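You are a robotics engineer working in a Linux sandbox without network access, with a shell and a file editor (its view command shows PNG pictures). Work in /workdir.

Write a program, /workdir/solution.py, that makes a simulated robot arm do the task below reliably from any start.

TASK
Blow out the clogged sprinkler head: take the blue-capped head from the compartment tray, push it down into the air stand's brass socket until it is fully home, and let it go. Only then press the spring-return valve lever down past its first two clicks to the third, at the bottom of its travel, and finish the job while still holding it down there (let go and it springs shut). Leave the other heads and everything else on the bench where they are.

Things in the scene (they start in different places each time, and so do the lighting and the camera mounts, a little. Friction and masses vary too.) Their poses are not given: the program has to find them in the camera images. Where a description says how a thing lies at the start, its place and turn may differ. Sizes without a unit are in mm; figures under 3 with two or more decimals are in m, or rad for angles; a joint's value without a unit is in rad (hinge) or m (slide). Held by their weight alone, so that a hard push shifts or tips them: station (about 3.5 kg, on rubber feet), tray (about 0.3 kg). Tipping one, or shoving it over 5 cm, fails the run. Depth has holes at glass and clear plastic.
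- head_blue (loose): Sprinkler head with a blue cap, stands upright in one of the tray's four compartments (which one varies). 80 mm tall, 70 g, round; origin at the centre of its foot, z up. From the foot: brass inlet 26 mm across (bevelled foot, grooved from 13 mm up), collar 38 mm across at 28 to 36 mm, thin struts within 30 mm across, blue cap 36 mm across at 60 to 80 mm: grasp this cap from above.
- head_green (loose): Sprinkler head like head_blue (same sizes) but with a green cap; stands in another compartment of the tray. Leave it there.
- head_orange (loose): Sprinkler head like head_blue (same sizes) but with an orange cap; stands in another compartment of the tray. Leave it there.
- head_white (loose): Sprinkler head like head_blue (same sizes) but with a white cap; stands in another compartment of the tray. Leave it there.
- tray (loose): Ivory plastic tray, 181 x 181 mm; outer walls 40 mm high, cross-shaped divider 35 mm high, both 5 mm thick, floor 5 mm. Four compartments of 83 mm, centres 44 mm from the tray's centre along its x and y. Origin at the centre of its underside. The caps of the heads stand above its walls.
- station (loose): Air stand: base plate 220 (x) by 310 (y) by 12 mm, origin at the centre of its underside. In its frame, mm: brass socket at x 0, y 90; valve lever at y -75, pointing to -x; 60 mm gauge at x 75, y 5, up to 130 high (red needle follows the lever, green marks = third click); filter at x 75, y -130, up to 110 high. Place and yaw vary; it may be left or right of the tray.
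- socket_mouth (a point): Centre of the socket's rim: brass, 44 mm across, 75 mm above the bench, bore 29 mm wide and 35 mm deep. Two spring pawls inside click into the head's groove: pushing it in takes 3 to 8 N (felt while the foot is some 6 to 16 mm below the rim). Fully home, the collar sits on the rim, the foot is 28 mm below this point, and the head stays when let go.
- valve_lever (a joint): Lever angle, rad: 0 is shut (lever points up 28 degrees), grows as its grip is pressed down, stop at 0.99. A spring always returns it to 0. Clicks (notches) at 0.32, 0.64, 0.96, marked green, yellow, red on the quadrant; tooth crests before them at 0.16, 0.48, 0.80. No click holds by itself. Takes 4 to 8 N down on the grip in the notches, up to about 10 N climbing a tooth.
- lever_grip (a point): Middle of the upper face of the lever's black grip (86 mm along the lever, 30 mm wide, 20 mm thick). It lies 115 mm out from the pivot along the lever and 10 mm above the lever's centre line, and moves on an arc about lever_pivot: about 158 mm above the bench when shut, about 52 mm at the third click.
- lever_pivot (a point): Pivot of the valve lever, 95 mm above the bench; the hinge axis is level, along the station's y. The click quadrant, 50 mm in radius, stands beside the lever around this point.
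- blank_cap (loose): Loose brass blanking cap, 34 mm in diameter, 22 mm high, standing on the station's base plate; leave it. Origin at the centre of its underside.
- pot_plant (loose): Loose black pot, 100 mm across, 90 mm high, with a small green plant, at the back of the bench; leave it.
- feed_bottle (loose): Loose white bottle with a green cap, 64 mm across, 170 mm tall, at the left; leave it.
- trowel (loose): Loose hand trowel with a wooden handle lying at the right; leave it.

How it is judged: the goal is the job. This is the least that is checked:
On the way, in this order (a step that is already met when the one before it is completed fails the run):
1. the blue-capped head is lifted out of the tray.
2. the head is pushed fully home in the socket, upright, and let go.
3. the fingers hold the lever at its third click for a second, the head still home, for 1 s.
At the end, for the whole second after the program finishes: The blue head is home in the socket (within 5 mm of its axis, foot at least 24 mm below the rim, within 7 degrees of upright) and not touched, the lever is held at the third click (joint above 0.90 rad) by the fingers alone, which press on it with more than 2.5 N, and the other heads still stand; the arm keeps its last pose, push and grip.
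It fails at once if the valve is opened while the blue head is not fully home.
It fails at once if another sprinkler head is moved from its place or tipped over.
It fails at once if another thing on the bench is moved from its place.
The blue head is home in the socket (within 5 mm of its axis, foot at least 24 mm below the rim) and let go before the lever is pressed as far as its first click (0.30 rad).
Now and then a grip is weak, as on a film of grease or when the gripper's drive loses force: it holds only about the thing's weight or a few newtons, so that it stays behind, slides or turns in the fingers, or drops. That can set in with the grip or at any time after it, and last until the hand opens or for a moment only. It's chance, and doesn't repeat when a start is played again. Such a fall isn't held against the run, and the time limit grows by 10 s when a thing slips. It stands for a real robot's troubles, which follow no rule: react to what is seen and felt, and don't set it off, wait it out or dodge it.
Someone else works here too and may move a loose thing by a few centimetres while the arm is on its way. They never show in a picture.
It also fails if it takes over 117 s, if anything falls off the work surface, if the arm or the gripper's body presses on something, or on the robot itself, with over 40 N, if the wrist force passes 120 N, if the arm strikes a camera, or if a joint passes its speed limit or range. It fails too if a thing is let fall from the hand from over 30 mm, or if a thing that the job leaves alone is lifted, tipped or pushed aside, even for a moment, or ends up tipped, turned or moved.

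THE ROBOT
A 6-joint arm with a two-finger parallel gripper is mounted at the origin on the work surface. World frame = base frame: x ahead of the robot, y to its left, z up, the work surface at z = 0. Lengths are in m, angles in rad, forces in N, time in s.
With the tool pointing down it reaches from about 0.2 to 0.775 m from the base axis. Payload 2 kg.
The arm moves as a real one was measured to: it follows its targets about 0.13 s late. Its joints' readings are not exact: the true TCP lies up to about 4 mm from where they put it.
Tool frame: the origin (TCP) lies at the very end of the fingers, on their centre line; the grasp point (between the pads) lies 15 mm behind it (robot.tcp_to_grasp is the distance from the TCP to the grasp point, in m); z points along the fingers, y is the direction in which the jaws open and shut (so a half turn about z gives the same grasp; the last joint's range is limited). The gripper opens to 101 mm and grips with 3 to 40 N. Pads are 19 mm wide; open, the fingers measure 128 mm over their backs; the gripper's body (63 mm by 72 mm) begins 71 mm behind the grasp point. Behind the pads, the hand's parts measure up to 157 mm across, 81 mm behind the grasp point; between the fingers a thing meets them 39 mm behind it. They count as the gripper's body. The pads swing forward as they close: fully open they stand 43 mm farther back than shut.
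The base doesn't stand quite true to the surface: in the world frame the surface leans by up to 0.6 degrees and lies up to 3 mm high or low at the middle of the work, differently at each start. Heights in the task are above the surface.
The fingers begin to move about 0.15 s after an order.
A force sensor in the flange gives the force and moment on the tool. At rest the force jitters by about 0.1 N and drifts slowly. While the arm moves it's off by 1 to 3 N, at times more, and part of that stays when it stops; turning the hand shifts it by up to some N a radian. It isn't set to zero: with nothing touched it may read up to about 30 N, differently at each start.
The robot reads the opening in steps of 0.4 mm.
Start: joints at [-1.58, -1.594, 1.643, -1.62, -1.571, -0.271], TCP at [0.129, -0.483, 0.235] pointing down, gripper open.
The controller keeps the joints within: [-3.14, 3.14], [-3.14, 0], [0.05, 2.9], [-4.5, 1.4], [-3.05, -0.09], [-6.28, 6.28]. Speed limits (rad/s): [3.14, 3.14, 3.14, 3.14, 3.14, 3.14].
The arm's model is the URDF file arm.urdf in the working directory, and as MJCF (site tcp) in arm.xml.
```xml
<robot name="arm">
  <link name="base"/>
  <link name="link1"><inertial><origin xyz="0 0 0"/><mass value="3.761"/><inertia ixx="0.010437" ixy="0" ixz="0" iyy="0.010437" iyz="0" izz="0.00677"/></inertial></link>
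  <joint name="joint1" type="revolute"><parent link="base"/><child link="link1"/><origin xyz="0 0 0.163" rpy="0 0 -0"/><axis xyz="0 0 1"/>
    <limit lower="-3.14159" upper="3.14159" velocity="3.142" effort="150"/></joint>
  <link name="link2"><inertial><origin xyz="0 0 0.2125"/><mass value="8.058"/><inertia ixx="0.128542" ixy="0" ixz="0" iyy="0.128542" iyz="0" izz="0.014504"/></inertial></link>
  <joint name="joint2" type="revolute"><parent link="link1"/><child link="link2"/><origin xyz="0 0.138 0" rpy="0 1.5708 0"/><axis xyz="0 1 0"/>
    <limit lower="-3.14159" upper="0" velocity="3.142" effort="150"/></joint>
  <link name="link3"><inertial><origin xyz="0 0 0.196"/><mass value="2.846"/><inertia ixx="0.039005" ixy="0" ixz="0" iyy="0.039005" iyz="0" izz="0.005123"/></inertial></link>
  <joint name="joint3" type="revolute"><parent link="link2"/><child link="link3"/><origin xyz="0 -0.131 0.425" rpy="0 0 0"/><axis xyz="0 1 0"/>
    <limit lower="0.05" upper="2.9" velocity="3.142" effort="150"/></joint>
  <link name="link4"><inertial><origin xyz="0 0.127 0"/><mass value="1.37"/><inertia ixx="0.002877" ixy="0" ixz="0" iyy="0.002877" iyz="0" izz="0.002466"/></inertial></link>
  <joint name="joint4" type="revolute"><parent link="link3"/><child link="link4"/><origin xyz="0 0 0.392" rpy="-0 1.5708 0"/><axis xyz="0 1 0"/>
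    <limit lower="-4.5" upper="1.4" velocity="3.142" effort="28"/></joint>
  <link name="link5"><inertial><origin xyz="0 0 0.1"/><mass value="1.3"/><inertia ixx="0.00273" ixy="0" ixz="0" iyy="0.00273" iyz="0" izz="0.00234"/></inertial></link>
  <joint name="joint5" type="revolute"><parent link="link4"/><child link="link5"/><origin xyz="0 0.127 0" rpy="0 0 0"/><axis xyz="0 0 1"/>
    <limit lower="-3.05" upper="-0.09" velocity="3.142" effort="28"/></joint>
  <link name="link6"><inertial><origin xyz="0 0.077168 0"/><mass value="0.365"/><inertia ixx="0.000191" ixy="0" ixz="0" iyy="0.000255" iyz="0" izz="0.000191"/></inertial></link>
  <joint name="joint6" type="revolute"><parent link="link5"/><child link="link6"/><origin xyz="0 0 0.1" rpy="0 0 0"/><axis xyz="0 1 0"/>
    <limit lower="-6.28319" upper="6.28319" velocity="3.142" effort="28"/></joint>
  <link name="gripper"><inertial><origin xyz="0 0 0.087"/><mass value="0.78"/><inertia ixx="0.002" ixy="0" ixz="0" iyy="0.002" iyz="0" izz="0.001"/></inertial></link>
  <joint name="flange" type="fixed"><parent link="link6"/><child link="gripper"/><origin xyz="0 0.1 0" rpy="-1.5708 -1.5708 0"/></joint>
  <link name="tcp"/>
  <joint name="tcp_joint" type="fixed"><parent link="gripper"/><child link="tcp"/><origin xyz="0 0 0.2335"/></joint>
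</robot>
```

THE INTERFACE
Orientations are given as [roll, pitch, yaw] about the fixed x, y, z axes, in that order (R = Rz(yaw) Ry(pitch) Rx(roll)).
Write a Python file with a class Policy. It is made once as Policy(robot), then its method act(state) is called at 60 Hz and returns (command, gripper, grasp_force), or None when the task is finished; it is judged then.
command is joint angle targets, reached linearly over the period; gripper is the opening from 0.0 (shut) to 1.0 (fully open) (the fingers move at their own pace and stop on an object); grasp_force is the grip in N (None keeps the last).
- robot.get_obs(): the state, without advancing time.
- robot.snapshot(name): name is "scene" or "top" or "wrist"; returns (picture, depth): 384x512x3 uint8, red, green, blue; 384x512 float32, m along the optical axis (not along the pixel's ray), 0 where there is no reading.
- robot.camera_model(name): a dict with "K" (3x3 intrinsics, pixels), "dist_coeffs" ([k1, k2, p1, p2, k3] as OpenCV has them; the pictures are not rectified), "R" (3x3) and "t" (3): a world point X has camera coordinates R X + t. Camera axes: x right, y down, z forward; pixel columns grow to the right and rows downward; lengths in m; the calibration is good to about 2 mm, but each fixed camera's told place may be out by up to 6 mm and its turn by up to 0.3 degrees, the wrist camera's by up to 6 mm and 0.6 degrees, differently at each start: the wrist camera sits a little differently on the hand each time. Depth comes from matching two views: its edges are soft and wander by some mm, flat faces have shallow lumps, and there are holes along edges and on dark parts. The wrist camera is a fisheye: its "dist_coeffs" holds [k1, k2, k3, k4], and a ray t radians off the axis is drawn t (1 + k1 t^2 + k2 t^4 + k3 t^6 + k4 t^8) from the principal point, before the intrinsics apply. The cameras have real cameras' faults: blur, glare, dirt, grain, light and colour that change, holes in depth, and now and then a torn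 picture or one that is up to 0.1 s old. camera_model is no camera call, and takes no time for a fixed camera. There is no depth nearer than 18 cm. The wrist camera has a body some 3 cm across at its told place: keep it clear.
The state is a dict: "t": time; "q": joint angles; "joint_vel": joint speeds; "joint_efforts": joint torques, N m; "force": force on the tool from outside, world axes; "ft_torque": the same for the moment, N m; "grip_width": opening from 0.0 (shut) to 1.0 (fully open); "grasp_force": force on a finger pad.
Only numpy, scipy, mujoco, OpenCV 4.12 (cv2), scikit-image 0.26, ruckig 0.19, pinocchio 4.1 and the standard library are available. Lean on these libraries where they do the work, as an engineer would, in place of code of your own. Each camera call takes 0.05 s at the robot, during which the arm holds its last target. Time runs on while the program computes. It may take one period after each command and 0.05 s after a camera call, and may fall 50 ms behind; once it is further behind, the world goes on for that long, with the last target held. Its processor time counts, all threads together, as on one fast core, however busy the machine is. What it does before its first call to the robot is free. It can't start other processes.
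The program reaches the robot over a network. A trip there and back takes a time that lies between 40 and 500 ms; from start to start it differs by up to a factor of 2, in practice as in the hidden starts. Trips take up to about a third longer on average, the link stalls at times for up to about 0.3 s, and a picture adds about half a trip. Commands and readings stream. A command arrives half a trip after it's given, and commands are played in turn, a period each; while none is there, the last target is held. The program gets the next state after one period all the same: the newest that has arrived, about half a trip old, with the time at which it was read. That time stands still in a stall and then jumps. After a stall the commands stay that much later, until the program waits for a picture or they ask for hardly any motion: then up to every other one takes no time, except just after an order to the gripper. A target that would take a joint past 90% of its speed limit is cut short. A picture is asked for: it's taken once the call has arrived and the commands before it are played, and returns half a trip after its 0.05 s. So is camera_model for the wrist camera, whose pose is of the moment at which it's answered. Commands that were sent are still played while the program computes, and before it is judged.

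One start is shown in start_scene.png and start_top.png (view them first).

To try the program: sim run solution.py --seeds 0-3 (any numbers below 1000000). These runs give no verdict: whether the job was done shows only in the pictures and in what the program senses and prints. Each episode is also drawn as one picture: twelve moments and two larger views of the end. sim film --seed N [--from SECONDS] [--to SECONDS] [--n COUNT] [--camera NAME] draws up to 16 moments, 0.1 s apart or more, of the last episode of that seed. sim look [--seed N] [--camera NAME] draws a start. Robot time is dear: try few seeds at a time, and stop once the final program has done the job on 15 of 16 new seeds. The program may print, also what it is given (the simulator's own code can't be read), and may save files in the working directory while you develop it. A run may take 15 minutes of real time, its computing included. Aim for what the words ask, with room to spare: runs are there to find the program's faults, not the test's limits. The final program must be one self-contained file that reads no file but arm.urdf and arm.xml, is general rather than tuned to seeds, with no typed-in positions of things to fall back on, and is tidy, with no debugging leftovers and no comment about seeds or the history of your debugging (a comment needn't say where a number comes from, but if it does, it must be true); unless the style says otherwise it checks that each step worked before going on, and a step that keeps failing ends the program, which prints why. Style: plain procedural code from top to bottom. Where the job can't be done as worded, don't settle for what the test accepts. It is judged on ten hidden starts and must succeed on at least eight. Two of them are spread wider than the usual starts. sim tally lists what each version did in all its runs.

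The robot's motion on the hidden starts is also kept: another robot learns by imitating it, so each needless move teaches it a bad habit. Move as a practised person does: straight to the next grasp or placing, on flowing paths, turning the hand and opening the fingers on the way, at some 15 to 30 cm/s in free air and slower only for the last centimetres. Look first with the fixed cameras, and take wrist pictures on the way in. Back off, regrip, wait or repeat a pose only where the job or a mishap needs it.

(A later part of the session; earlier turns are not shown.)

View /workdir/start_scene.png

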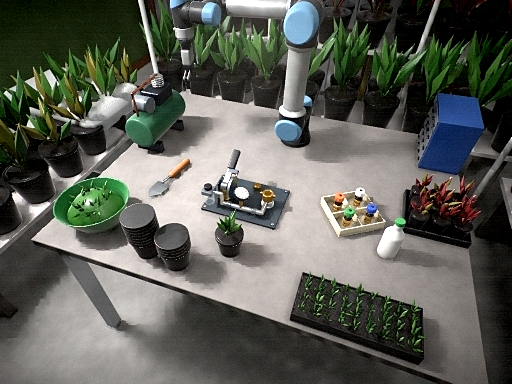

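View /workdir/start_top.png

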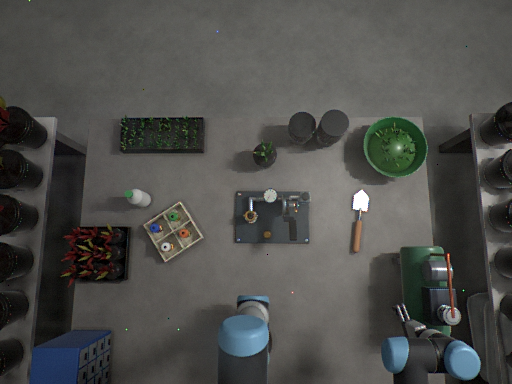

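```bash
cd /workdir; cat > solution.py <<'E'
"""Seat the blue sprinkler head in the air stand, then hold the valve lever at its third click.

The steps are generators that yield one command per control period; do_job, at the
bottom, runs them in order. Lengths are in m, angles in rad, forces in N.
"""
from types import SimpleNamespace

import cv2
import mujoco
import numpy as np
import ruckig
from scipy import interpolate, ndimage, optimize, spatial
from scipy.spatial.transform import Rotation

UP = np.array([0.0, 0.0, 1.0])
ATTEMPTS = 5
LOOKS = 4

# Robot
PERIOD = 1 / 60
FEEDBACK_DELAY = 0.9        # time allowed for a command to show in the readings
FAST, CAREFUL = 0.28, 0.12
JOINT_LOW = np.array([-3.14, -3.14, 0.05, -4.5, -3.05, -6.28])
JOINT_HIGH = np.array([3.14, 0.0, 2.9, 1.4, -0.09, 6.28])
FULL_OPENING, GRASP_OPENING = 0.101, 0.065
GRIP_FORCE = 22.0
PAD_HALF_WIDTH = 0.0095
FINGER_LINK = 0.055         # the pads swing on links of this length
DEPTH_FRINGE = 0.0008       # outlines are this much too wide in the wrist depth

# Sprinkler head
HEAD_HEIGHT, CAP_WIDTH = 0.080, 0.036
CAP_MIDDLE = 0.010          # below the head's top
HEAD_OUTLINE = 0.001 * np.array([   # radius and height above the foot, as depth shows them
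    (0, 80), (15, 80), (18, 77), (17.5, 60), (13.5, 52), (10.5, 43), (12.5, 38),
    (15, 36), (17.5, 35.5), (17, 28), (13, 20), (12.3, 13), (12, 2)])

# Station, in its own frame
PLATE_HALF, PLATE_HEIGHT = np.array([0.110, 0.155]), 0.012
SOCKET = np.array([0.0, 0.090, 0.075])
BORE_RADIUS, RIM_RADIUS, HOME_DEPTH = 0.0145, 0.022, 0.028
SEAT_FORCE = 12.0           # more than the pawls can resist with
PIVOT = np.array([0.039, -0.075, 0.095])
LEVER_RISE, LEVER_STOP = np.radians(28), 0.99
GRIP_MIDDLE, GRIP_END, GRIP_FACE = 0.115, 0.158, 0.010
STOP_FORCE = 20.0           # more than the lever's spring and teeth can resist with
STIFFNESS = 10000.0         # N/m, of the arm pressing on something solid

# Height map of the bench
CELL, MAP_HALF = 0.005, 120
MAP_CENTRE = np.array([0.5, 0.0])


# ---------------------------------------------------------------- geometry

def turn(angle, axis=UP):
    return Rotation.from_rotvec(angle * axis).as_matrix()


def pointing_down(yaw):
    """Hand orientation with the wrist camera on the side given by yaw."""
    return turn(yaw) @ np.diag([1.0, -1.0, -1.0])


def righting(axis):
    """Smallest rotation that turns axis upright."""
    return Rotation.align_vectors([UP], [axis])[0].as_matrix()


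def length(vectors):
    return np.linalg.norm(vectors, axis=-1)


def unit(vectors):
    return vectors / length(vectors)[..., None]


def lean(axis):
    return np.arccos(np.clip(axis[2], -1, 1))


def curve(points):
    """Samples of a smooth path from the first point to the last, rounding those between."""
    degree = min(2, len(points) - 1)
    knots = np.r_[np.zeros(degree), np.linspace(0, 1, len(points) - degree + 1), np.ones(degree)]
    return interpolate.BSpline(knots, np.array(points), degree)(np.linspace(0, 1, 400))


def pad_setback(opening):
    """How far the fingertips stand behind the TCP at this opening."""
    return FINGER_LINK - np.sqrt(FINGER_LINK**2 - (0.0032 + opening / 2) ** 2)


def hand_clearance(obstacles, pos, rot):
    """Room between the opened hand and the obstacle points, ignoring a few strays."""
    tips, half = -pad_setback(GRASP_OPENING), GRASP_OPENING / 2
    boxes = [((-0.011, -half - 0.014, -0.10), (0.011, half + 0.014, tips)),         # fingers
             ((-0.018, -half - 0.028, -0.12), (0.018, half + 0.028, tips - 0.03)),  # links
             ((-0.036, -0.045, -0.24), (0.036, 0.045, -0.086)),                     # body
             ((0.0, -0.03, -0.20), (0.12, 0.03, -0.145)),                           # camera
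             ((-0.06, -0.06, -0.40), (0.06, 0.06, -0.22))]                          # wrist
    local = (obstacles[length(obstacles - pos) < 0.35] - pos) @ rot
    gaps = np.min([length(local - np.clip(local, low, high)) for low, high in boxes], axis=0)
    return np.partition(gaps, 3)[3] if len(gaps) > 3 else np.inf


# ---------------------------------------------------------------- motion

def forward(arm, q):
    arm.data.qpos[:] = q
    mujoco.mj_kinematics(arm.model, arm.data)
    return arm.data.site_xpos[0].copy(), arm.data.site_xmat[0].reshape(3, 3).copy()


def inverse(arm, pos, rot):
    """Joint angles for a hand pose, near the present ones; None if out of reach."""
    q, jacobian = arm.q.copy(), np.zeros((6, 6))
    for _ in range(40):
        at, facing = forward(arm, q)
        error = np.r_[pos - at, Rotation.from_matrix(rot @ facing.T).as_rotvec()]
        if length(error) < 1e-6:
            return q if np.all((q > JOINT_LOW + 0.05) & (q < JOINT_HIGH - 0.05)) else None
        mujoco.mj_comPos(arm.model, arm.data)
        mujoco.mj_jacSite(arm.model, arm.data, jacobian[:3], jacobian[3:], 0)
        step = np.linalg.solve(jacobian.T @ jacobian + 1e-6 * np.eye(6), jacobian.T @ error)
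        q += step / max(1.0, abs(step).max() / 0.3)
    return None


def command(arm):
    return arm.q, arm.opening / FULL_OPENING, GRIP_FORCE


def hold(arm, seconds, until=lambda: False):
    """Stay put; returns whether until() ended the wait."""
    for _ in range(round(seconds / PERIOD)):
        yield command(arm)
        if until():
            return True
    return False


def glide(arm, points, rot=None, speed=FAST, slow=(), until=lambda: False):
    """Follow a smooth path to the last point while turning the hand to rot.

    slow lists (distance from the end, speed from there on). Brakes and returns True
    as soon as until() holds.
    """
    path = curve([arm.pos, *points])
    along = np.r_[0, np.cumsum(length(np.diff(path, axis=0)))]
    first = arm.rot
    swing = np.zeros(3) if rot is None else Rotation.from_matrix(rot @ first.T).as_rotvec()
    total = max(along[-1], 0.2 * length(swing))
    ends = [total - distance for distance, _ in slow] + [total]
    speeds = [speed] + [limit for _, limit in slow] + [0.0]
    timing, ask, step = ruckig.Ruckig(1, PERIOD), ruckig.InputParameter(1), ruckig.OutputParameter(1)
    ask.max_acceleration, ask.max_jerk = [0.7], [5.0]
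    stopped = False
    for end, cruise, after in zip(ends, speeds, speeds[1:]):
        ask.target_position, ask.target_velocity, ask.max_velocity = [end], [after], [cruise]
        moving = end > ask.current_position[0] and not stopped
        while moving:
            moving = timing.update(ask, step) == ruckig.Result.Working
            step.pass_to_input(ask)
            share = np.clip(step.new_position[0] / total, 0, 1)
            pos = np.array([np.interp(share * along[-1], along, values) for values in path.T])
            facing = turn(share, swing) @ first
            q = inverse(arm, pos, facing)
            if q is None:
                raise RuntimeError("the path leaves the arm's reach")
            arm.q, arm.pos, arm.rot = q, pos, facing
            yield command(arm)
            if not stopped and until():
                stopped = moving = True
                ask.control_interface, ask.target_velocity = ruckig.ControlInterface.Velocity, [0.0]
    return stopped


def route(arm, scene, goal, hang=0.0):
    """Points for glide: the lowest arch to goal that clears the bench with hang below the TCP."""
    weights = curve(np.eye(4))
    ground = weights @ [arm.pos[:2], arm.pos[:2], goal[:2], goal[:2]]
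    needed = np.maximum(scene.skyline[map_index(ground)], HEAD_HEIGHT) + hang + 0.03
    for end in (arm.pos, goal):
        needed = np.minimum(needed, end[2] + 3 * length(ground - end[:2]) - 0.001)
    rises = np.mgrid[0:0.3:0.01, 0:0.3:0.01].reshape(2, -1).T
    heights = np.pad(rises, ((0, 0), (1, 1))) + [arm.pos[2], arm.pos[2], goal[2], goal[2]]
    shortfall = (needed - heights @ weights.T).max(axis=1).clip(0)
    best = heights[np.argmin(100 * shortfall + length(rises))]
    return [np.r_[arm.pos[:2], best[1]], np.r_[goal[:2], best[2]], goal]


def jaw_width(arm):
    return arm.state["grip_width"] * FULL_OPENING


def holding_cap(arm):
    return abs(jaw_width(arm) - CAP_WIDTH) < 0.004


def felt_force(arm):
    """Force on the hand, counted from the last moment at rest."""
    return arm.state["force"] - arm.at_rest["force"]


def open_fingers(arm):
    arm.opening = GRASP_OPENING
    if not (yield from hold(arm, 3.0, until=lambda: jaw_width(arm) > CAP_WIDTH + 0.006)):
        raise RuntimeError("the fingers do not open")


# ---------------------------------------------------------------- cameras

def read_camera(robot, name):
    """A camera's lens, its pose in the world and the ray of each pixel, at unit depth."""
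    told = robot.camera_model(name)
    matrix, lens = np.array(told["K"], float), np.array(told["dist_coeffs"], float)
    pixels = np.dstack(np.meshgrid(np.arange(512.0), np.arange(384.0))).reshape(-1, 1, 2)
    undistort = cv2.fisheye.undistortPoints if name == "wrist" else cv2.undistortPoints
    rays = np.dstack([undistort(pixels, matrix, lens).reshape(384, 512, 2), np.ones((384, 512))])
    rot = np.array(told["R"]).T
    return SimpleNamespace(matrix=matrix, lens=lens, rays=rays, rot=rot, pos=-rot @ told["t"])


def read_wrist_camera(arm):
    """The wrist camera, with its pose in the tool frame. The arm must be at rest."""
    camera = read_camera(arm.robot, "wrist")
    camera.rot, camera.pos = arm.rot.T @ camera.rot, arm.rot.T @ (camera.pos - arm.pos)
    camera.told_pos = camera.pos
    return camera


def wrist_pixels(camera, seen):
    """Pixel (column, row) of points given in the wrist camera's frame."""
    flat = (seen[..., :2] / seen[..., 2:]).reshape(-1, 1, 2).copy()
    return cv2.fisheye.distortPoints(flat, camera.matrix, camera.lens).reshape(*seen.shape[:-1], 2)


def true_up_mount(camera, depth):
    """Correct the wrist camera's place from where it sees the opened fingertips' inner corners."""
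    fingers = (depth < 0.195).astype(np.float32)
    pattern = np.pad(np.ones((16, 16), np.float32), ((6, 0), (6, 0)))
    rows, misses = [0.1 * np.eye(3)], [np.zeros(3)]
    for side in (-1, 1):
        corner = np.array([PAD_HALF_WIDTH + DEPTH_FRINGE, side * (GRASP_OPENING / 2 - DEPTH_FRINGE),
                           -pad_setback(GRASP_OPENING)]) - camera.told_pos
        left, top = wrist_pixels(camera, corner @ camera.rot).astype(int) - 40
        match = cv2.matchTemplate(fingers[top:top + 85, left:left + 80], pattern[:, ::side].copy(),
                                  cv2.TM_CCOEFF_NORMED)
        _, score, _, (u, v) = cv2.minMaxLoc(match)
        if score < 0.5:
            return
        u, v = left + u + 10 - 5 * side, top + v + 5
        ray = unit(camera.rot @ camera.rays[v:v + 2, u:u + 2].mean(axis=(0, 1)))
        rows.append(np.eye(3) - np.outer(ray, ray))
        misses.append(rows[-1] @ corner)
    shift = np.linalg.lstsq(np.vstack(rows), np.concatenate(misses), rcond=None)[0]
    if length(shift) < 0.011:
        camera.pos = camera.told_pos + shift


def make_view(camera, picture, depth, eye, rot):
    """A picture with world rays and points; solid marks depth that lies clear of any edge."""
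    rays = camera.rays @ rot.T
    edges = cv2.morphologyEx(depth, cv2.MORPH_GRADIENT, np.ones((3, 3), np.uint8))
    return SimpleNamespace(camera=camera, colour=cv2.medianBlur(picture, 3).astype(np.float32),
                           depth=depth, valid=depth > 0, solid=edges < 0.04 * depth,
                           eye=eye, rot=rot, rays=rays, points=eye + rays * depth[..., None])


def fixed_view(arm, name):
    camera = read_camera(arm.robot, name)
    return make_view(camera, *arm.robot.snapshot(name), camera.pos, camera.rot)


def wrist_view(arm, true_up=False):
    """Let the arm come to rest, take a wrist picture and zero the force."""
    yield from hold(arm, 0.2)
    picture, depth = arm.robot.snapshot("wrist")
    arm.state = arm.at_rest = arm.robot.get_obs()
    camera = arm.camera
    if true_up:
        true_up_mount(camera, depth)
    return make_view(camera, picture, depth, arm.pos + arm.rot @ camera.pos, arm.rot @ camera.rot)


def on_level(view, rays, z):
    """Where rays from the camera cross the height z."""
    return view.eye + rays * ((z - view.eye[2]) / rays[..., 2:])


def sample(view, image, points, order):
    """Values of a wrist image at the pixels in which world points appear."""
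    pixels = wrist_pixels(view.camera, (points - view.eye) @ view.rot)
    return ndimage.map_coordinates(image, [pixels[..., 1], pixels[..., 0]], order=order)


def blueness(colour):
    red, green, blue = np.moveaxis(colour, -1, 0)
    return (blue - np.maximum(red, green)) / (blue + 10)


# ---------------------------------------------------------------- finding things from afar

def in_work_area(view):
    x, y, z = np.moveaxis(view.points, -1, 0)
    return view.valid & (x > 0.15) & (x < 0.9) & (abs(y) < 0.58) & (np.hypot(x, y) > 0.24) & (abs(z) < 0.21)


def map_index(places):
    cells = np.round((places[..., :2] - MAP_CENTRE) / CELL).astype(int) + MAP_HALF
    return tuple(cells.clip(0, 2 * MAP_HALF).T)


def levelled(points):
    """The points with z counted from the bench's plane."""
    terms = np.c_[points[:, :2], np.ones(len(points))]
    plane = np.array([0, 0, np.median(points[abs(points[:, 2]) < 0.03, 2])])
    for band in (0.015, 0.008, 0.005, 0.005):
        bench = abs(points[:, 2] - terms @ plane) < band
        plane = np.linalg.lstsq(terms[bench], points[bench, 2], rcond=None)[0]
    return points - np.outer(terms @ plane, UP)


def height_map(points):
    heights = np.full((2 * MAP_HALF + 1,) * 2, -1.0)
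    np.maximum.at(heights, map_index(points), points[:, 2])
    nearest = ndimage.distance_transform_edt(heights == -1, return_distances=False, return_indices=True)
    return heights[tuple(nearest)].astype(np.float32)


def station_heights(x, y):
    """The station's rough shape from above: plate, socket, gauge, filter, valve, quadrant, lever."""
    heights = PLATE_HEIGHT * ((abs(x) < PLATE_HALF[0]) & (abs(y) < PLATE_HALF[1]))
    heights[np.hypot(x - SOCKET[0], y - SOCKET[1]) < RIM_RADIUS] = SOCKET[2]
    heights[np.hypot(x - 0.075, y - 0.005) < 0.030] = 0.12
    heights[np.hypot(x - 0.075, y + 0.130) < 0.024] = 0.10
    out, aside = PIVOT[0] - x, y - PIVOT[1]
    heights[(abs(out) < 0.02) & (abs(aside) < 0.028)] = 0.105
    heights[(abs(out) < 0.05) & (abs(aside - 0.031) < 0.006)] = 0.13
    lever = (out > 0.01) & (out < 0.137) & (abs(aside) < 0.016)
    heights[lever] = PIVOT[2] + GRIP_FACE + out[lever] * np.tan(LEVER_RISE)
    return heights.astype(np.float32)


def find_station(points, heights):
    """The station's origin and yaw: a match of its shape, refined on the plate's edges."""
    half = np.array([24, 33])
    shape = np.sqrt(station_heights(*np.mgrid[-half[0]:half[0] + 1, -half[1]:half[1] + 1] * CELL).clip(0.003))
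    seen = np.sqrt(heights.clip(0.003))
    matches = []
    for degrees in range(-180, 180, 5):
        spin = cv2.getRotationMatrix2D((MAP_HALF, MAP_HALF), -degrees, 1)
        match = cv2.matchTemplate(cv2.warpAffine(seen, spin, seen.shape), shape, cv2.TM_CCOEFF_NORMED)
        _, score, _, corner = cv2.minMaxLoc(match)
        yaw = np.radians(degrees)
        matches.append((score, *(MAP_CENTRE + turn(yaw)[:2, :2] @ (corner[::-1] + half - MAP_HALF) * CELL), yaw))
    score, *rough = max(matches)
    if score < 0.65:
        return None
    low = points[(length(points[:, :2] - rough[:2]) < 0.23) & (points[:, 2] < 0.02)]

    def misfit(pose):
        outside = (abs((low[:, :2] - pose[:2]) @ turn(pose[2])[:2, :2]) - PLATE_HALF).max(axis=1)
        return low[:, 2] - PLATE_HEIGHT * (1 - np.tanh(outside / 0.004)) / 2

    x, y, yaw = optimize.least_squares(misfit, rough, x_scale=[0.001, 0.001, 0.01]).x
    return np.array([x, y, 0.0]), yaw


def spot_cap(view):
    """Rough place of the bluest cap-sized patch above the bench, or None."""
    raised = in_work_area(view) & (view.points[..., 2] > 0.018) & (view.points[..., 2] < 0.17)
    blue = blueness(cv2.blur(view.colour, (3, 3)) + 10) * raised
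    _, score, _, (u, v) = cv2.minMaxLoc(cv2.blur(blue, (5, 5)) * raised)
    if score < 0.15:
        return None
    patch = (blue > score / 2) & (length(view.points - view.points[v, u]) < CAP_WIDTH)
    return np.median(view.points[patch], axis=0) if patch.sum() > 5 else None


def survey(arm):
    """Find the station, the blue head and the things in the way with the fixed cameras."""
    station = cap = None
    for name in ("top", "top", "scene", "scene"):
        view = fixed_view(arm, name)
        if station is None:
            points = levelled(view.points[in_work_area(view)])
            heights = height_map(points)
            station = find_station(points, heights)
        if cap is None:
            cap = spot_cap(view)
        if station is not None and cap is not None:
            origin, yaw = station
            hand_sized = cv2.getStructuringElement(cv2.MORPH_ELLIPSE, (25, 25))
            return SimpleNamespace(cap=cap, socket=origin + turn(yaw) @ SOCKET, yaw=yaw,
                                   obstacles=points[points[:, 2] > 0.02],
                                   skyline=cv2.dilate(cv2.medianBlur(heights, 3), hand_sized))
    raise RuntimeError(f"the fixed cameras do not show the {'station' if station is None else 'blue head'}")


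# ---------------------------------------------------------------- measuring with the wrist camera

def cap_mask(view, guess, reach):
    """Pixels of the blue cap within reach of guess, or None."""
    blue = cv2.blur(blueness(view.colour), (3, 3)) * (length(on_level(view, view.rays, guess[2]) - guess) < reach)
    peak = cv2.blur(blue, (11, 11)).max()
    if peak < 0.1:
        return None
    patches = cv2.morphologyEx((blue > peak / 2).astype(np.uint8), cv2.MORPH_CLOSE, np.ones((5, 5), np.uint8))
    outlines, _ = cv2.findContours(patches, cv2.RETR_EXTERNAL, cv2.CHAIN_APPROX_SIMPLE)
    mask = cv2.fillConvexPoly(0 * patches, cv2.convexHull(max(outlines, key=cv2.contourArea)), 1) > 0
    return mask if 300 < mask.sum() < 9000 else None


def find_nozzle(view, mask, z):
    """Centre of the dark nozzle in the middle of the cap's top, taken to lie at height z."""
    shade = 2 * view.colour[..., 2] - view.colour[..., :2].max(axis=2)
    pits = cv2.morphologyEx(shade * mask, cv2.MORPH_BLACKHAT, np.ones((27, 27), np.uint8))
    places, shade = on_level(view, view.rays[mask], z), shade[mask]
    centre = places[cv2.blur(pits, (13, 13))[mask].argmax()]
    for _ in range(5):
        near = length(places - centre) < 0.009
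        dark, light = np.percentile(shade[near], [10, 70])
        centre = places[near & (shade <= (dark + light) / 2)].mean(axis=0)
    return centre


def off_outline(points, top, axis):
    """Distance of each point from the surface of a head with this top and axis."""
    along = (points - top) @ axis
    flat = np.c_[length(points - top - np.outer(along, axis)), HEAD_HEIGHT + along]
    offsets, sides = flat[:, None] - HEAD_OUTLINE[:-1], np.diff(HEAD_OUTLINE, axis=0)
    shares = ((offsets * sides).sum(axis=2) / length(sides) ** 2).clip(0, 1)
    return length(offsets - shares[..., None] * sides).min(axis=1)


def fit_head(points, pose, count):
    """The (top, axis) = pose(changes) that best fits the points, over count changes."""
    fit = optimize.least_squares(lambda mm: 1000 * off_outline(points, *pose(mm / 1000)),
                                 np.zeros(count), loss="cauchy", ftol=1e-4, max_nfev=25)
    top, axis = pose(fit.x / 1000)
    return SimpleNamespace(top=top, axis=axis, fitting=np.mean(fit.fun < 2))


def find_fallen_head(view, mask):
    """Pose of a head that leans or lies: try all directions from its cap, then fit the best."""
    surface = view.points[mask & view.solid].mean(axis=0)
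    middle = surface + 0.013 * unit(surface - view.eye)
    yaw, rise = np.radians(np.mgrid[0:360:6, -32:81:8]).reshape(2, -1)
    axes = np.c_[np.cos(rise) * np.cos(yaw), np.cos(rise) * np.sin(yaw), np.sin(rise)]
    levels = np.arange(0.004, 0.058, 0.003)
    spines = middle + axes[:, None] * (levels - HEAD_HEIGHT + CAP_MIDDLE)[:, None]
    facing = unit(np.cross(axes, np.cross(view.eye - middle, axes)))
    radii = np.interp(levels, HEAD_OUTLINE[::-1, 1], HEAD_OUTLINE[::-1, 0])
    scores = np.zeros(len(axes))
    for around in (-0.7, 0.0, 0.7):
        outward = np.cos(around) * facing + np.sin(around) * np.cross(axes, facing)
        skin = spines + outward[:, None] * radii[:, None]
        beyond = sample(view, view.depth, skin, order=0) - (skin - view.eye) @ view.rot[:, 2]
        scores += (np.exp(-(beyond / 0.005) ** 2) - (beyond > 0.008)).mean(axis=1)
    axis = axes[scores.argmax()]
    top, foot = middle + CAP_MIDDLE * axis, middle + (CAP_MIDDLE - HEAD_HEIGHT) * axis
    points = view.points[view.solid & (length(view.points - (top + foot) / 2) < 0.05)][::4]
    points = points[off_outline(points, top, axis) < 0.006]
    return fit_head(points, lambda by: (top + by[:3], unit(top + by[:3] - foot - by[3:])), 6)


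def find_head(view, guess):
    """Top and axis of the blue head near guess, or None."""
    mask = cap_mask(view, guess, 0.09)
    if mask is None or (mask & view.solid).sum() < 100:
        return None
    cap = view.points[mask & view.valid]
    lid = cap[abs(cap[:, 2] - np.percentile(cap[:, 2], 75)) < 0.003]
    top = np.r_[lid[:, :2].mean(axis=0), np.median(lid[:, 2])]
    nozzle = find_nozzle(view, mask, top[2])
    if length(nozzle - top) < 0.006:
        top = nozzle
    ring = abs(length(on_level(view, cap - view.eye, top[2]) - top) - 0.012) < 0.001
    if ring.sum() > 30 and np.mean(abs(cap[ring, 2] - top[2]) < 0.002) > 0.8:
        return SimpleNamespace(top=top, axis=UP)
    return find_fallen_head(view, mask)


def find_held_head(arm, view):
    """Top and axis of the head in the fingers, where it may have slid or turned, or None."""
    mask = cap_mask(view, arm.pos + 0.02 * UP, 0.04)
    points = view.points[view.solid]
    x, y, z = ((points - arm.pos) @ arm.rot).T
    points = points[(abs(x) < 0.045) & (abs(y) < 0.02) & (z > 0) & (z < 0.076)]
    if mask is None or len(points) < 60:
        return None
    sight = find_nozzle(view, mask, arm.pos[2] + 0.025) - view.eye

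    def pose(height, ahead, aside):
        return on_level(view, sight, arm.pos[2] + height), -unit(arm.rot @ [ahead, aside, HEAD_HEIGHT])

    starts = np.mgrid[0.004:0.052:0.004, -0.03:0.031:0.005, 0:1].reshape(3, -1).T
    few = points[::len(points) // 60]
    start = min(starts, key=lambda values: off_outline(few, *pose(*values)).clip(0, 0.004).mean())
    head = fit_head(points, lambda by: pose(*(start + by)), 3)
    return head if head.fitting > 0.6 else None


def find_socket(view, guess):
    """Centre of the socket's rim: found as a ring in depth, centred on its edges in colour."""
    points = view.points[view.valid]
    points = points[length(points[:, :2] - guess[:2]) < 0.11]
    level, below = abs(points[:, 2] - guess[2]) < 0.015, points[:, 2] < guess[2] - 0.015
    places = on_level(view, points - view.eye, guess[2])
    millimetres = [middle + 0.001 * np.arange(-90.5, 91) for middle in guess[:2]]
    votes = np.sign(np.histogram2d(*places[:, :2].T, millimetres, weights=1.0 * level - below)[0])
    away = np.hypot(*np.mgrid[-30:31, -30:31])
    pattern = 1.0 * (abs(away - 18) < 4) - (away < 11) - (abs(away - 28) < 2)
    match = cv2.filter2D(votes, -1, pattern / abs(pattern).sum(), borderType=cv2.BORDER_CONSTANT)
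    _, score, _, (j, i) = cv2.minMaxLoc(match)
    if score < 0.55:
        return None
    rough = guess + 0.001 * np.array([i - 90, j - 90, 0])
    rim = level & (abs(length(places - rough) - 0.018) < 0.002)
    centre = rough = on_level(view, rough - view.eye, np.median(points[rim, 2]))

    angles = np.radians(np.arange(0, 360, 6))
    spokes = np.c_[np.cos(angles), np.sin(angles), 0 * angles]
    radii = np.arange(0.011, 0.0255, 0.0001)
    brass = view.colour @ [1.0, 1.0, -1.0]
    for _ in range(2):
        shades = sample(view, brass, centre + spokes[:, None] * radii[:, None], order=1)
        slopes = ndimage.gaussian_filter1d(shades, 5, order=1)
        edges = 1000 * radii[[np.argmax(slopes * (radii < 0.018), axis=1),
                              np.argmin(slopes * (radii > 0.018), axis=1)],]
        fit = optimize.least_squares(lambda mm: (spokes[:, :2] @ mm[:2] + mm[2:, None] - edges).ravel(),
                                     [0, 0, 1000 * BORE_RADIUS, 1000 * RIM_RADIUS], loss="cauchy", f_scale=0.3)
        centre = centre + np.r_[fit.x[:2] / 1000, 0]
    sharp = np.mean(abs(fit.fun) < 0.6) > 0.55 and length(centre - rough) < 0.0045
    return SimpleNamespace(centre=centre if sharp else rough, sharp=sharp)


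def find_lever(view, socket, yaw):
    """The lever's pivot and the station's yaw, from the outer part of the grip, or None."""
    points = view.points[view.valid & (view.depth > 0.195) & (view.points[..., 2] > socket[2] + 0.078)]
    pivot = socket + turn(yaw) @ (PIVOT - SOCKET)
    for band in (0.02, 0.006, 0.003):
        frame = turn(yaw) @ turn(LEVER_RISE, np.array([0.0, 1.0, 0.0]))
        inward, aside, above = ((points - pivot) @ frame).T
        face = (abs(inward + GRIP_MIDDLE) < 0.08) & (abs(aside) < 0.017 + band) & (abs(above - GRIP_FACE) < band)
        if face.sum() < 500:
            return None
        pivot = pivot + frame @ [np.percentile(inward[face], 1) + GRIP_END,
                                 np.percentile(aside[face], [4, 96]).mean(), np.median(above[face]) - GRIP_FACE]
        yaw = np.angle(complex(*(pivot - socket)[:2]) / complex(*(PIVOT - SOCKET)[:2]))
    if length(socket + turn(yaw) @ (PIVOT - SOCKET) - pivot) > 0.008:
        return None
    return SimpleNamespace(pivot=pivot, yaw=yaw)


# ---------------------------------------------------------------- taking the head

def plan_grasp(arm, head, obstacles, yaw):
    """The hand pose on the cap that has room and needs least turning.

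    A head that stands or leans a little is taken along its axis, a fallen one at a slant.
    """
    middle = head.top - CAP_MIDDLE * head.axis
    obstacles = obstacles[length(obstacles - middle) < 0.3]
    spine = np.outer(((obstacles - head.top) @ head.axis).clip(-HEAD_HEIGHT, 0), head.axis) + head.top
    obstacles = obstacles[length(obstacles - spine) > 0.028]
    axial = lean(head.axis) < np.radians(35)
    if axial:
        reach = 0.015
        options = [(abs(spin), righting(head.axis).T @ pointing_down(yaw + spin))
                   for spin in np.radians(np.arange(-90, 91, 15))]
    else:
        reach = 0.007
        heading, hinge = np.arctan2(head.axis[1], head.axis[0]), unit(np.cross(UP, head.axis))
        options = [(abs(share - 0.5) - 0.2 * np.cos(heading + flip - yaw),
                    turn(share * lean(head.axis), hinge) @ pointing_down(heading + flip))
                   for share in (0.15, 0.25, 0.35, 0.5, 0.65) for flip in (0, np.pi)]
    grasps = []
    for effort, rot in options:
        pos = middle + (reach + pad_setback(CAP_WIDTH)) * rot[:, 2]
        if inverse(arm, pos - 0.07 * rot[:, 2], rot) is not None:
            room = min(hand_clearance(obstacles, pos, rot), 0.015)
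            grasps.append(SimpleNamespace(pos=pos, rot=rot, axial=axial, room=room, merit=room - 0.004 * effort))
    grasps = [grasp for grasp in grasps if grasp.room > 0]
    return max(grasps, key=lambda grasp: grasp.merit, default=None)


def look_at_head(arm, scene, astray):
    """Bring the open hand over the blue head and measure it; one gone astray must also lie still."""
    rough = plan_grasp(arm, SimpleNamespace(top=scene.cap, axis=UP), scene.obstacles, scene.yaw)
    rot = pointing_down(scene.yaw) if astray or rough is None else rough.rot
    arm.opening = GRASP_OPENING
    for _ in range(2 * LOOKS):
        height = max(scene.cap[2] + (0.08 if astray else 0.033), scene.skyline[map_index(scene.cap)] + 0.02)
        goal = np.r_[scene.cap[:2], height]
        if length(goal - arm.pos) > 0.06:
            yield from glide(arm, route(arm, scene, goal), rot)
        elif length(goal - arm.pos) > 0.01:
            yield from glide(arm, [goal], rot)
        view = yield from wrist_view(arm, true_up=True)
        head = find_head(view, scene.cap)
        if head is None:
            yield from search_for_head(arm, scene)
            continue
        shift, scene.cap = length(head.top[:2] - scene.cap[:2]), head.top
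        if shift < (0.02 if lean(head.axis) == 0 else 0.003):
            return head, view
    raise RuntimeError("the wrist camera gets no steady view of the blue head")


def search_for_head(arm, scene):
    """Find a lost head with any camera, moving the arm out of the way if it hides it."""
    for _ in range(2):
        for name in ("scene", "top", "wrist"):
            cap = spot_cap((yield from wrist_view(arm)) if name == "wrist" else fixed_view(arm, name))
            if cap is not None:
                scene.cap = cap
                return
        aside = turn(-0.7 * np.copysign(1, arm.pos[1])) @ np.r_[0.45 * unit(arm.pos[:2]), 0.25]
        yield from glide(arm, route(arm, scene, aside))
    raise RuntimeError("no camera shows the blue head")


def grasp_head(arm, scene, head, view):
    """Close the fingers on the cap. Returns the grasp, or None after backing off from a miss."""
    seen = view.points[view.solid & (view.depth > 0.195)][::25]
    unseen = spatial.cKDTree(seen[:, :2]).query(scene.obstacles[:, :2], distance_upper_bound=0.02)[0] > 0.01
    unseen &= length(scene.obstacles - head.top) > 0.06
    grasp = plan_grasp(arm, head, np.vstack([seen, scene.obstacles[unseen]]), scene.yaw)
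    if grasp is None:
        raise RuntimeError("the blue head lies where the hand cannot get at its cap")
    start = arm.pos
    lead_in = [grasp.pos - back * grasp.rot[:, 2] for back in (0.06, 0.03)]
    bumped = yield from glide(arm, [*lead_in, grasp.pos], grasp.rot, CAREFUL, turned_by=0.035,
                              until=lambda: felt_force(arm)[2] > SEAT_FORCE)
    if not bumped:
        arm.opening = 0.0
        yield from hold(arm, 2.0, until=lambda: jaw_width(arm) < CAP_WIDTH + 0.001)
        yield from hold(arm, 0.08)
        if holding_cap(arm):
            return grasp
    print("The fingers missed the cap.")
    yield from open_fingers(arm)
    yield from glide(arm, [lead_in[0], start], speed=CAREFUL)
    return None


def stand_head_up(arm, scene, head):
    """Set a head that was taken at a slant upright on free bench, to be taken again from above."""
    foot = (head.top - HEAD_HEIGHT * head.axis - arm.pos) @ arm.rot
    places = np.mgrid[0.3:0.7:0.03, -0.42:0.43:0.03, 0:1].reshape(3, -1).T
    places = places[(scene.skyline[map_index(places)] < 0.009) & (abs(length(places) - 0.53) < 0.17)]
    options = [(length(place - head.top) + 0.2 * abs(spin), place, turn(spin) @ righting(head.axis) @ arm.rot)
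               for spin in (0.0, -0.8, 0.8) for place in places]
    for _, place, rot in sorted(options, key=lambda option: option[0]):
        pos = place - rot @ foot
        if inverse(arm, pos + 0.15 * UP, rot) is not None and hand_clearance(scene.obstacles, pos, rot) > 0.04:
            break
    else:
        raise RuntimeError("there is no free place to stand the fallen head up")
    yield from glide(arm, [arm.pos + 0.1 * UP])
    yield from glide(arm, route(arm, scene, pos + 0.012 * UP, hang=HEAD_HEIGHT), rot)
    yield from hold(arm, FEEDBACK_DELAY)
    arm.at_rest = arm.state
    if holding_cap(arm):
        yield from glide(arm, [pos - 0.012 * UP], speed=0.005, until=lambda: felt_force(arm)[2] > 3)
    yield from open_fingers(arm)
    clear = arm.pos - 0.06 * rot[:, 2]
    yield from glide(arm, [clear, clear + 0.05 * UP])
    scene.cap = place + HEAD_HEIGHT * UP


# ---------------------------------------------------------------- seating the head

def carry_to_socket(arm, scene):
    """Bring the head to just short of the socket and measure both. Returns None if it is lost."""
    rot = pointing_down(scene.yaw)
    points = route(arm, scene, scene.socket + rot @ [-0.035, 0, -0.095], hang=0.055)
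    for look in range(LOOKS):
        if (yield from glide(arm, points, rot, until=lambda: not holding_cap(arm))):
            return None
        view = yield from wrist_view(arm)
        if not holding_cap(arm):
            return None
        socket, head = find_socket(view, scene.socket), find_held_head(arm, view)
        if socket is None:
            points = [arm.pos + rot @ [-0.02, 0, -0.02]]
            continue
        scene.socket = socket.centre
        if head is not None and (socket.sharp or look >= 2):
            return head
        points = [scene.socket + rot @ [-0.045 - 0.01 * look, 0, -0.1]]
    raise RuntimeError("the wrist camera does not show the socket and the held head clearly")


def contact_side(arm, foot):
    """Level direction from the head's axis to where its foot is touching, from the moment felt."""
    force, moment = felt_force(arm), arm.state["ft_torque"] - arm.at_rest["ft_torque"]
    lever = arm.rot @ (foot + [0, 0, arm.model.site_pos[0, 2]])
    return unit(np.cross(UP, moment - np.cross(lever, force)))


def insert_head(arm, scene):
    """Carry the head over, push it home and let go. Returns False if it is lost on the way."""
    aim = np.zeros(3)
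    for _ in range(ATTEMPTS):
        head = yield from carry_to_socket(arm, scene)
        if head is None:
            return False
        foot = (head.top - HEAD_HEIGHT * head.axis - arm.pos) @ arm.rot
        rot = righting(head.axis) @ arm.rot if lean(head.axis) > np.radians(2) else arm.rot
        entry = scene.socket + aim - rot @ foot
        # A cap that slides up between the pads is followed until the fingertips bear on the collar.
        deepest = np.r_[entry[:2], scene.socket[2]]
        travel = entry[2] - deepest[2]
        yield from glide(arm, [np.r_[entry[:2], arm.pos[2] - 0.005], entry + 0.004 * UP, deepest], rot, CAREFUL,
                         slow=[(travel + 0.004, 0.016), (max(travel - HOME_DEPTH, 0) + 0.002, 0.004)],
                         turned_by=travel + 0.004,
                         until=lambda: felt_force(arm)[2] > SEAT_FORCE or jaw_width(arm) < 0.02)
        if jaw_width(arm) < 0.02:
            return False
        if entry[2] - forward(arm, arm.state["q"])[0][2] > HOME_DEPTH - 0.008:
            yield from open_fingers(arm)
            return True
        print("The head caught on the socket's rim.")
        aim -= 0.0015 * contact_side(arm, foot)
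        yield from glide(arm, [entry + 0.015 * UP], speed=CAREFUL)
    raise RuntimeError("the head does not go into the socket")


def push_head_home(arm, scene, head):
    """Press a head that stands part way in the socket down with the shut fingertips."""
    arm.opening = 0.0
    above = np.r_[scene.socket[:2], head.top[2] + 0.015]
    beyond = scene.socket + (HEAD_HEIGHT - HOME_DEPTH - 0.008) * UP
    yield from glide(arm, [above], speed=CAREFUL)
    yield from glide(arm, [beyond], speed=0.02, slow=[(0.012, 0.003)], until=lambda: felt_force(arm)[2] > SEAT_FORCE)


def depth_in_socket(scene, head):
    """How far the head's foot is below the rim; zero unless it stands upright in the bore."""
    offset = head.top - scene.socket
    inside = lean(head.axis) < np.radians(7) and length(offset[:2]) < 0.007
    return HEAD_HEIGHT - offset[2] if inside else 0.0


def inspect_station(arm, scene):
    """On the way to the lever, check the head. Returns the lever if the head is home, else None."""
    scene.cap = scene.socket + (HEAD_HEIGHT - HOME_DEPTH) * UP
    goal = scene.socket + turn(scene.yaw) @ [-0.04, -0.09, 0.14]
    for order in glide(arm, [np.r_[arm.pos[:2], scene.cap[2]], np.r_[arm.pos[:2], goal[2]], goal],
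                       pointing_down(scene.yaw)):
        if arm.pos[2] > scene.cap[2] + 0.015:
            arm.opening = 0.0
        yield order
    doubts = 0
    for _ in range(LOOKS):
        view = yield from wrist_view(arm)
        head = find_head(view, scene.cap)
        if head is None or abs(depth_in_socket(scene, head) - HOME_DEPTH) > 0.004:
            doubts += 1
            if doubts == 2:
                print("The head is not home.")
                return None
        elif lever := find_lever(view, scene.socket, scene.yaw):
            return lever
    raise RuntimeError("the wrist camera does not show the lever")


def seat_head(arm, scene):
    """Get the blue head home from wherever it is. Returns the lever, as seen afterwards."""
    for attempt in range(ATTEMPTS):
        head, view = yield from look_at_head(arm, scene, astray=attempt > 0)
        if depth_in_socket(scene, head) > 0.003:
            yield from push_head_home(arm, scene, head)
        else:
            grasp = yield from grasp_head(arm, scene, head, view)
            if grasp is None:
                continue
            if not grasp.axial:
                yield from stand_head_up(arm, scene, head)
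                continue
            if not (yield from insert_head(arm, scene)):
                print("The head slipped out of the fingers.")
                yield from search_for_head(arm, scene)
                continue
        lever = yield from inspect_station(arm, scene)
        if lever is not None:
            return lever
    raise RuntimeError(f"the blue head is not home after {ATTEMPTS} attempts")


# ---------------------------------------------------------------- pressing the lever

def on_grip(lever, angle):
    """TCP place at which an edge of the shut fingertips bears on the grip at this lever angle."""
    rise = LEVER_RISE - angle
    middle = turn(rise, np.array([0.0, 1.0, 0.0])) @ [-GRIP_MIDDLE, 0, GRIP_FACE]
    return lever.pivot + turn(lever.yaw) @ middle + PAD_HALF_WIDTH * abs(np.tan(rise)) * UP


def press_lever(arm, lever):
    """Follow the grip down its arc and trim the push until the lever rests on its stop."""
    shut, angle = on_grip(lever, 0), LEVER_STOP + 0.005
    arc = [on_grip(lever, step) for step in np.linspace(0, angle, 12)]
    travel = GRIP_MIDDLE * angle + 0.015
    yield from glide(arm, [np.r_[shut[:2], arm.pos[2]], shut + 0.02 * UP, *arc], pointing_down(lever.yaw),
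                     slow=[(travel, 0.05), (0.008, 0.015)], turned_by=travel,
                     until=lambda: length(felt_force(arm)) > 2 * STOP_FORCE)
    if length(arm.pos - arc[-1]) > 0.006:
        yield from glide(arm, [shut + 0.03 * UP], speed=CAREFUL)
        raise RuntimeError("the lever is blocked before its third click")
    for _ in range(8):
        yield from hold(arm, FEEDBACK_DELAY)
        force = length(felt_force(arm))
        if abs(force - STOP_FORCE) < 5:
            return
        if force < 2.5:
            raise RuntimeError("the fingers are not on the lever")
        angle += (STOP_FORCE - force) / STIFFNESS / GRIP_MIDDLE
        yield from glide(arm, [on_grip(lever, angle)], speed=0.01)
    raise RuntimeError("the lever's stop cannot be felt")


# ---------------------------------------------------------------- the job

def do_job(arm):
    arm.q = np.array(arm.state["q"])
    arm.pos, arm.rot = forward(arm, arm.q)
    arm.camera = read_wrist_camera(arm)
    try:
        scene = survey(arm)
        lever = yield from seat_head(arm, scene)
        yield from press_lever(arm, lever)
        yield from hold(arm, 0.7)
        print("Done: the blue head is home and the lever is held at its third click.")
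    except RuntimeError as reason:
        print(f"Stopped: {reason}.")


class Policy:
    def __init__(self, robot):
        cv2.setNumThreads(1)
        model = mujoco.MjModel.from_xml_path("arm.xml")
        self.arm = SimpleNamespace(robot=robot, model=model, data=mujoco.MjData(model), opening=FULL_OPENING)
        self.commands = do_job(self.arm)

    def act(self, state):
        self.arm.state = state
        return next(self.commands, None)
E
python3 - <<'E'
s=open('/workdir/solution.py').read()
s=s.replace('''slow=(), until=lambda: False):
    """Follow a smooth path to the last point while turning the hand to rot.

    slow lists (distance from the end, speed from there on). Brakes and returns True
    as soon as until() holds.
''','''slow=(), turned_by=0.0, until=lambda: False):
    """Follow a smooth path to the last point while turning the hand to rot.

    slow lists (distance from the end, speed from there on); the turn is complete turned_by
    from the end. Brakes and returns True as soon as until() holds.
''')
s=s.replace('''    total = max(along[-1], 0.2 * length(swing))
    ends = [total - distance for distance, _ in slow] + [total]
    speeds = [speed] + [limit for _, limit in slow] + [0.0]
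''','''    turning = max(along[-1] - turned_by, along[-1] / 4, 1e-6)
    speed = min(speed, TURN_RATE * turning / max(length(swing), 1e-6))
    ends = [along[-1] - distance for distance, _ in slow] + [along[-1]]
    speeds = [speed] + [min(limit, speed) for _, limit in slow] + [0.0]
''')
s=s.replace('''            share = np.clip(step.new_position[0] / total, 0, 1)
            pos = np.array([np.interp(share * along[-1], along, values) for values in path.T])
            facing = turn(share, swing) @ first
''','''            gone = step.new_position[0]
            pos = np.array([np.interp(gone, along, values) for values in path.T])
            facing = turn(np.sin(np.pi / 2 * min(gone / turning, 1)) ** 2, swing) @ first
''')
s=s.replace("FAST, CAREFUL = 0.28, 0.12\n","FAST, CAREFUL = 0.28, 0.12  # m/s\nTURN_RATE = 1.1             # rad/s, averaged over a turn\n")
open('/workdir/solution.py','w').write(s)
E
cat > dev/t1.py <<'E'
import pickle,glob,sys,time
sys.path.insert(0,'.');from solution import *
np.set_printoptions(precision=4,suppress=True)
model=mujoco.MjModel.from_xml_path('arm.xml');arm=SimpleNamespace(model=model,data=mujoco.MjData(model))
mm=cv2.minMaxLoc;L=[]
def spy(a):
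    r=mm(a);L.append((r[1],a));return r
cv2.minMaxLoc=spy
for f in sorted(glob.glob('data/g*')):
    d=pickle.load(open(f,'rb'));arm.robot=SimpleNamespace(camera_model=lambda n:d[n][2],snapshot=lambda n:d[n][:2])
    for n in('top','scene'):
        t=time.time();v=fixed_view(arm,n);p=levelled(v.points[in_work_area(v)]);L.clear();s=find_station(p,height_map(p));sc=np.array([l[0] for l in L]);L.clear();c=spot_cap(v)
        a=L[0][1].copy();cv2.circle(a,mm(a)[3],14,0,-1)
        print(n,s,'%.2f/%.2f'%(sc.max(),np.sort(sc)[-14]),c,'%.2f/%.2f'%(L[0][0],a.max()),'%.2fs'%(time.time()-t))
for f in sorted(glob.glob('data/[ab]_*')):
    d=pickle.load(open(f,'rb'));arm.robot=SimpleNamespace(camera_model=lambda n:d['cams'][n]);arm.pos,arm.rot=forward(arm,d['camq']);cam=read_wrist_camera(arm);P=d['pics']
    true_up_mount(cam,P[1]['dep']);print(f,(cam.pos-cam.told_pos)*1000)
    def V(i):
        arm.pos,arm.rot=forward(arm,P[i]['st']['q']);return make_view(cam,P[i]['im'],P[i]['dep'],arm.pos+arm.rot@cam.pos,arm.rot@cam.rot)
    v=V(1);print('  ',find_head(v,arm.pos-.03*UP))
    v=V(2);s=find_socket(v,arm.pos+arm.rot@[.025,0,.09]);print('  ',s);yaw=np.arctan2(arm.rot[1,0],arm.rot[0,0])
    if '/b' in f:
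        t=time.time();h=find_held_head(arm,v);print('   held',(h.top-arm.pos)@arm.rot*1000,(h.top-.08*h.axis-arm.pos)@arm.rot*1000,h.fitting,time.time()-t)
    else:
        l=find_lever(V(3),s.centre,yaw);print('   lever',l and ((l.pivot-s.centre)@turn(yaw),l.yaw-yaw))
E
python3 dev/t1.py
```

```text
top (array([0.4495, 0.3098, 0.    ]), np.float64(0.0480612896155373)) 0.79/0.55 [ 0.4742 -0.3099  0.0826] 0.37/0.13 0.18s
scene (array([0.4475, 0.3107, 0.    ]), np.float64(0.0357175148511731)) 0.73/0.50 [ 0.4849 -0.302   0.0778] 0.44/0.06 0.14s
top (array([0.5553, 0.3044, 0.    ]), np.float64(0.23243264184043286)) 0.79/0.52 [ 0.5731 -0.1517  0.0778] 0.41/0.15 0.12s
scene (array([0.5575, 0.2958, 0.    ]), np.float64(0.22534030756708312)) 0.75/0.50 [ 0.5878 -0.1598  0.0748] 0.37/0.03 0.12s
top (array([ 0.6547, -0.1201,  0.    ]), np.float64(-0.2452560918479511)) 0.81/0.52 [0.4438 0.2503 0.0896] 0.22/0.11 0.12s
scene (array([ 0.6432, -0.1217,  0.    ]), np.float64(-0.26480242979413726)) 0.68/0.46 [0.4467 0.2515 0.0933] 0.28/0.05 0.13s
top (array([ 0.526 , -0.2604,  0.    ]), np.float64(-0.21166052149454626)) 0.79/0.53 [0.5468 0.2386 0.0905] 0.39/0.10 0.12s
scene (array([ 0.5141, -0.2563,  0.    ]), np.float64(-0.21177548533475105)) 0.69/0.49 [0.5459 0.2452 0.0778] 0.40/0.00 0.12s
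top (array([ 0.5625, -0.2018,  0.    ]), np.float64(-0.2165322196758895)) 0.82/0.53 [0.6426 0.152  0.0808] 0.39/0.10 0.12s
scene (array([ 0.5632, -0.1986,  0.    ]), np.float64(-0.19605732746333857)) 0.70/0.49 [0.6539 0.155  0.0907] 0.32/0.06 0.11s
top (array([0.5982, 0.1208, 0.    ]), np.float64(-0.11382271931179895)) 0.84/0.51 [ 0.6351 -0.1937  0.0804] 0.43/0.15 0.12s
scene (array([0.5987, 0.1168, 0.    ]), np.float64(-0.09834198319118986)) 0.73/0.48 [ 0.6484 -0.1916  0.0829] 0.40/0.06 0.12s
top (array([ 0.4445, -0.1398,  0.    ]), np.float64(-0.04873963394849185)) 0.82/0.56 [0.4541 0.2524 0.0872] 0.43/0.19 0.14s
scene None 0.65/0.50 [0.4749 0.2584 0.0879] 0.16/0.09 0.10s
top (array([0.6023, 0.2255, 0.    ]), np.float64(-0.141457311964317)) 0.81/0.53 [ 0.5257 -0.1456  0.0792] 0.41/0.11 0.12s
scene (array([0.6012, 0.2294, 0.    ]), np.float64(-0.13903328744243382)) 0.75/0.49 [ 0.5339 -0.1359  0.0835] 0.45/0.08 0.13s
data/a_1668.pkl [ 1.8524 -1.7341  3.772 ]
   namespace(top=array([0.4372, 0.2536, 0.0859]), axis=array([0., 0., 1.]))
   namespace(centre=array([ 0.6732, -0.0301,  0.0744]), sharp=np.True_)
   lever (array([ 0.0443, -0.1626,  0.0169]), np.float64(0.0342026104976354))
data/a_3059.pkl [-0.055  -1.2446  2.9702]
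   namespace(top=array([ 0.477 , -0.3061,  0.0785]), axis=array([0., 0., 1.]))
   namespace(centre=array([0.443 , 0.4083, 0.0705]), sharp=np.True_)
   lever (array([ 0.041 , -0.1633,  0.0173]), np.float64(0.014101032053059494))
data/a_4422.pkl [-4.3888 -1.8341 -1.7207]
   namespace(top=array([ 0.6407, -0.1922,  0.0789]), axis=array([0., 0., 1.]))
   namespace(centre=array([0.6078, 0.2141, 0.0726]), sharp=np.True_)
   lever (array([ 0.0432, -0.163 ,  0.0173]), np.float64(0.027134528067374222))
data/a_8153.pkl [2.5308 3.413  1.4263]
   namespace(top=array([ 0.5813, -0.16  ,  0.0828]), axis=array([0., 0., 1.]))
   namespace(centre=array([0.5387, 0.3851, 0.0731]), sharp=np.True_)
   lever (array([ 0.044 , -0.1617,  0.0187]), np.float64(0.033740790731319026))
data/b_1668.pkl [ 2.3261 -2.2486  3.9785]
   namespace(top=array([0.4378, 0.2541, 0.0856]), axis=array([0., 0., 1.]))
   namespace(centre=array([ 0.6738, -0.0295,  0.0742]), sharp=np.True_)
   held [  0.238    0.5401 -29.1391] [ 0.2004 -0.7724 50.8501] 0.9590909090909091 0.06273722648620605
data/b_5058.pkl [ 4.157  -1.6004  0.6643]
   namespace(top=array([0.5391, 0.2418, 0.083 ]), axis=array([0., 0., 1.]))
   namespace(centre=array([ 0.5393, -0.1705,  0.0703]), sharp=np.True_)
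   held [ -0.8349   0.3229 -29.213 ] [-0.7215 -0.506  50.7826] 0.9727582292849035 0.05436420440673828
data/b_8153.pkl [2.6349 3.6765 2.8536]
   namespace(top=array([ 0.5814, -0.1602,  0.0813]), axis=array([0., 0., 1.]))
   namespace(centre=array([0.5388, 0.3849, 0.0717]), sharp=np.True_)
   held [ -0.175    0.5677 -29.3653] [-0.3676  0.0921 50.6331] 0.9819672131147541 0.05510449409484863
```

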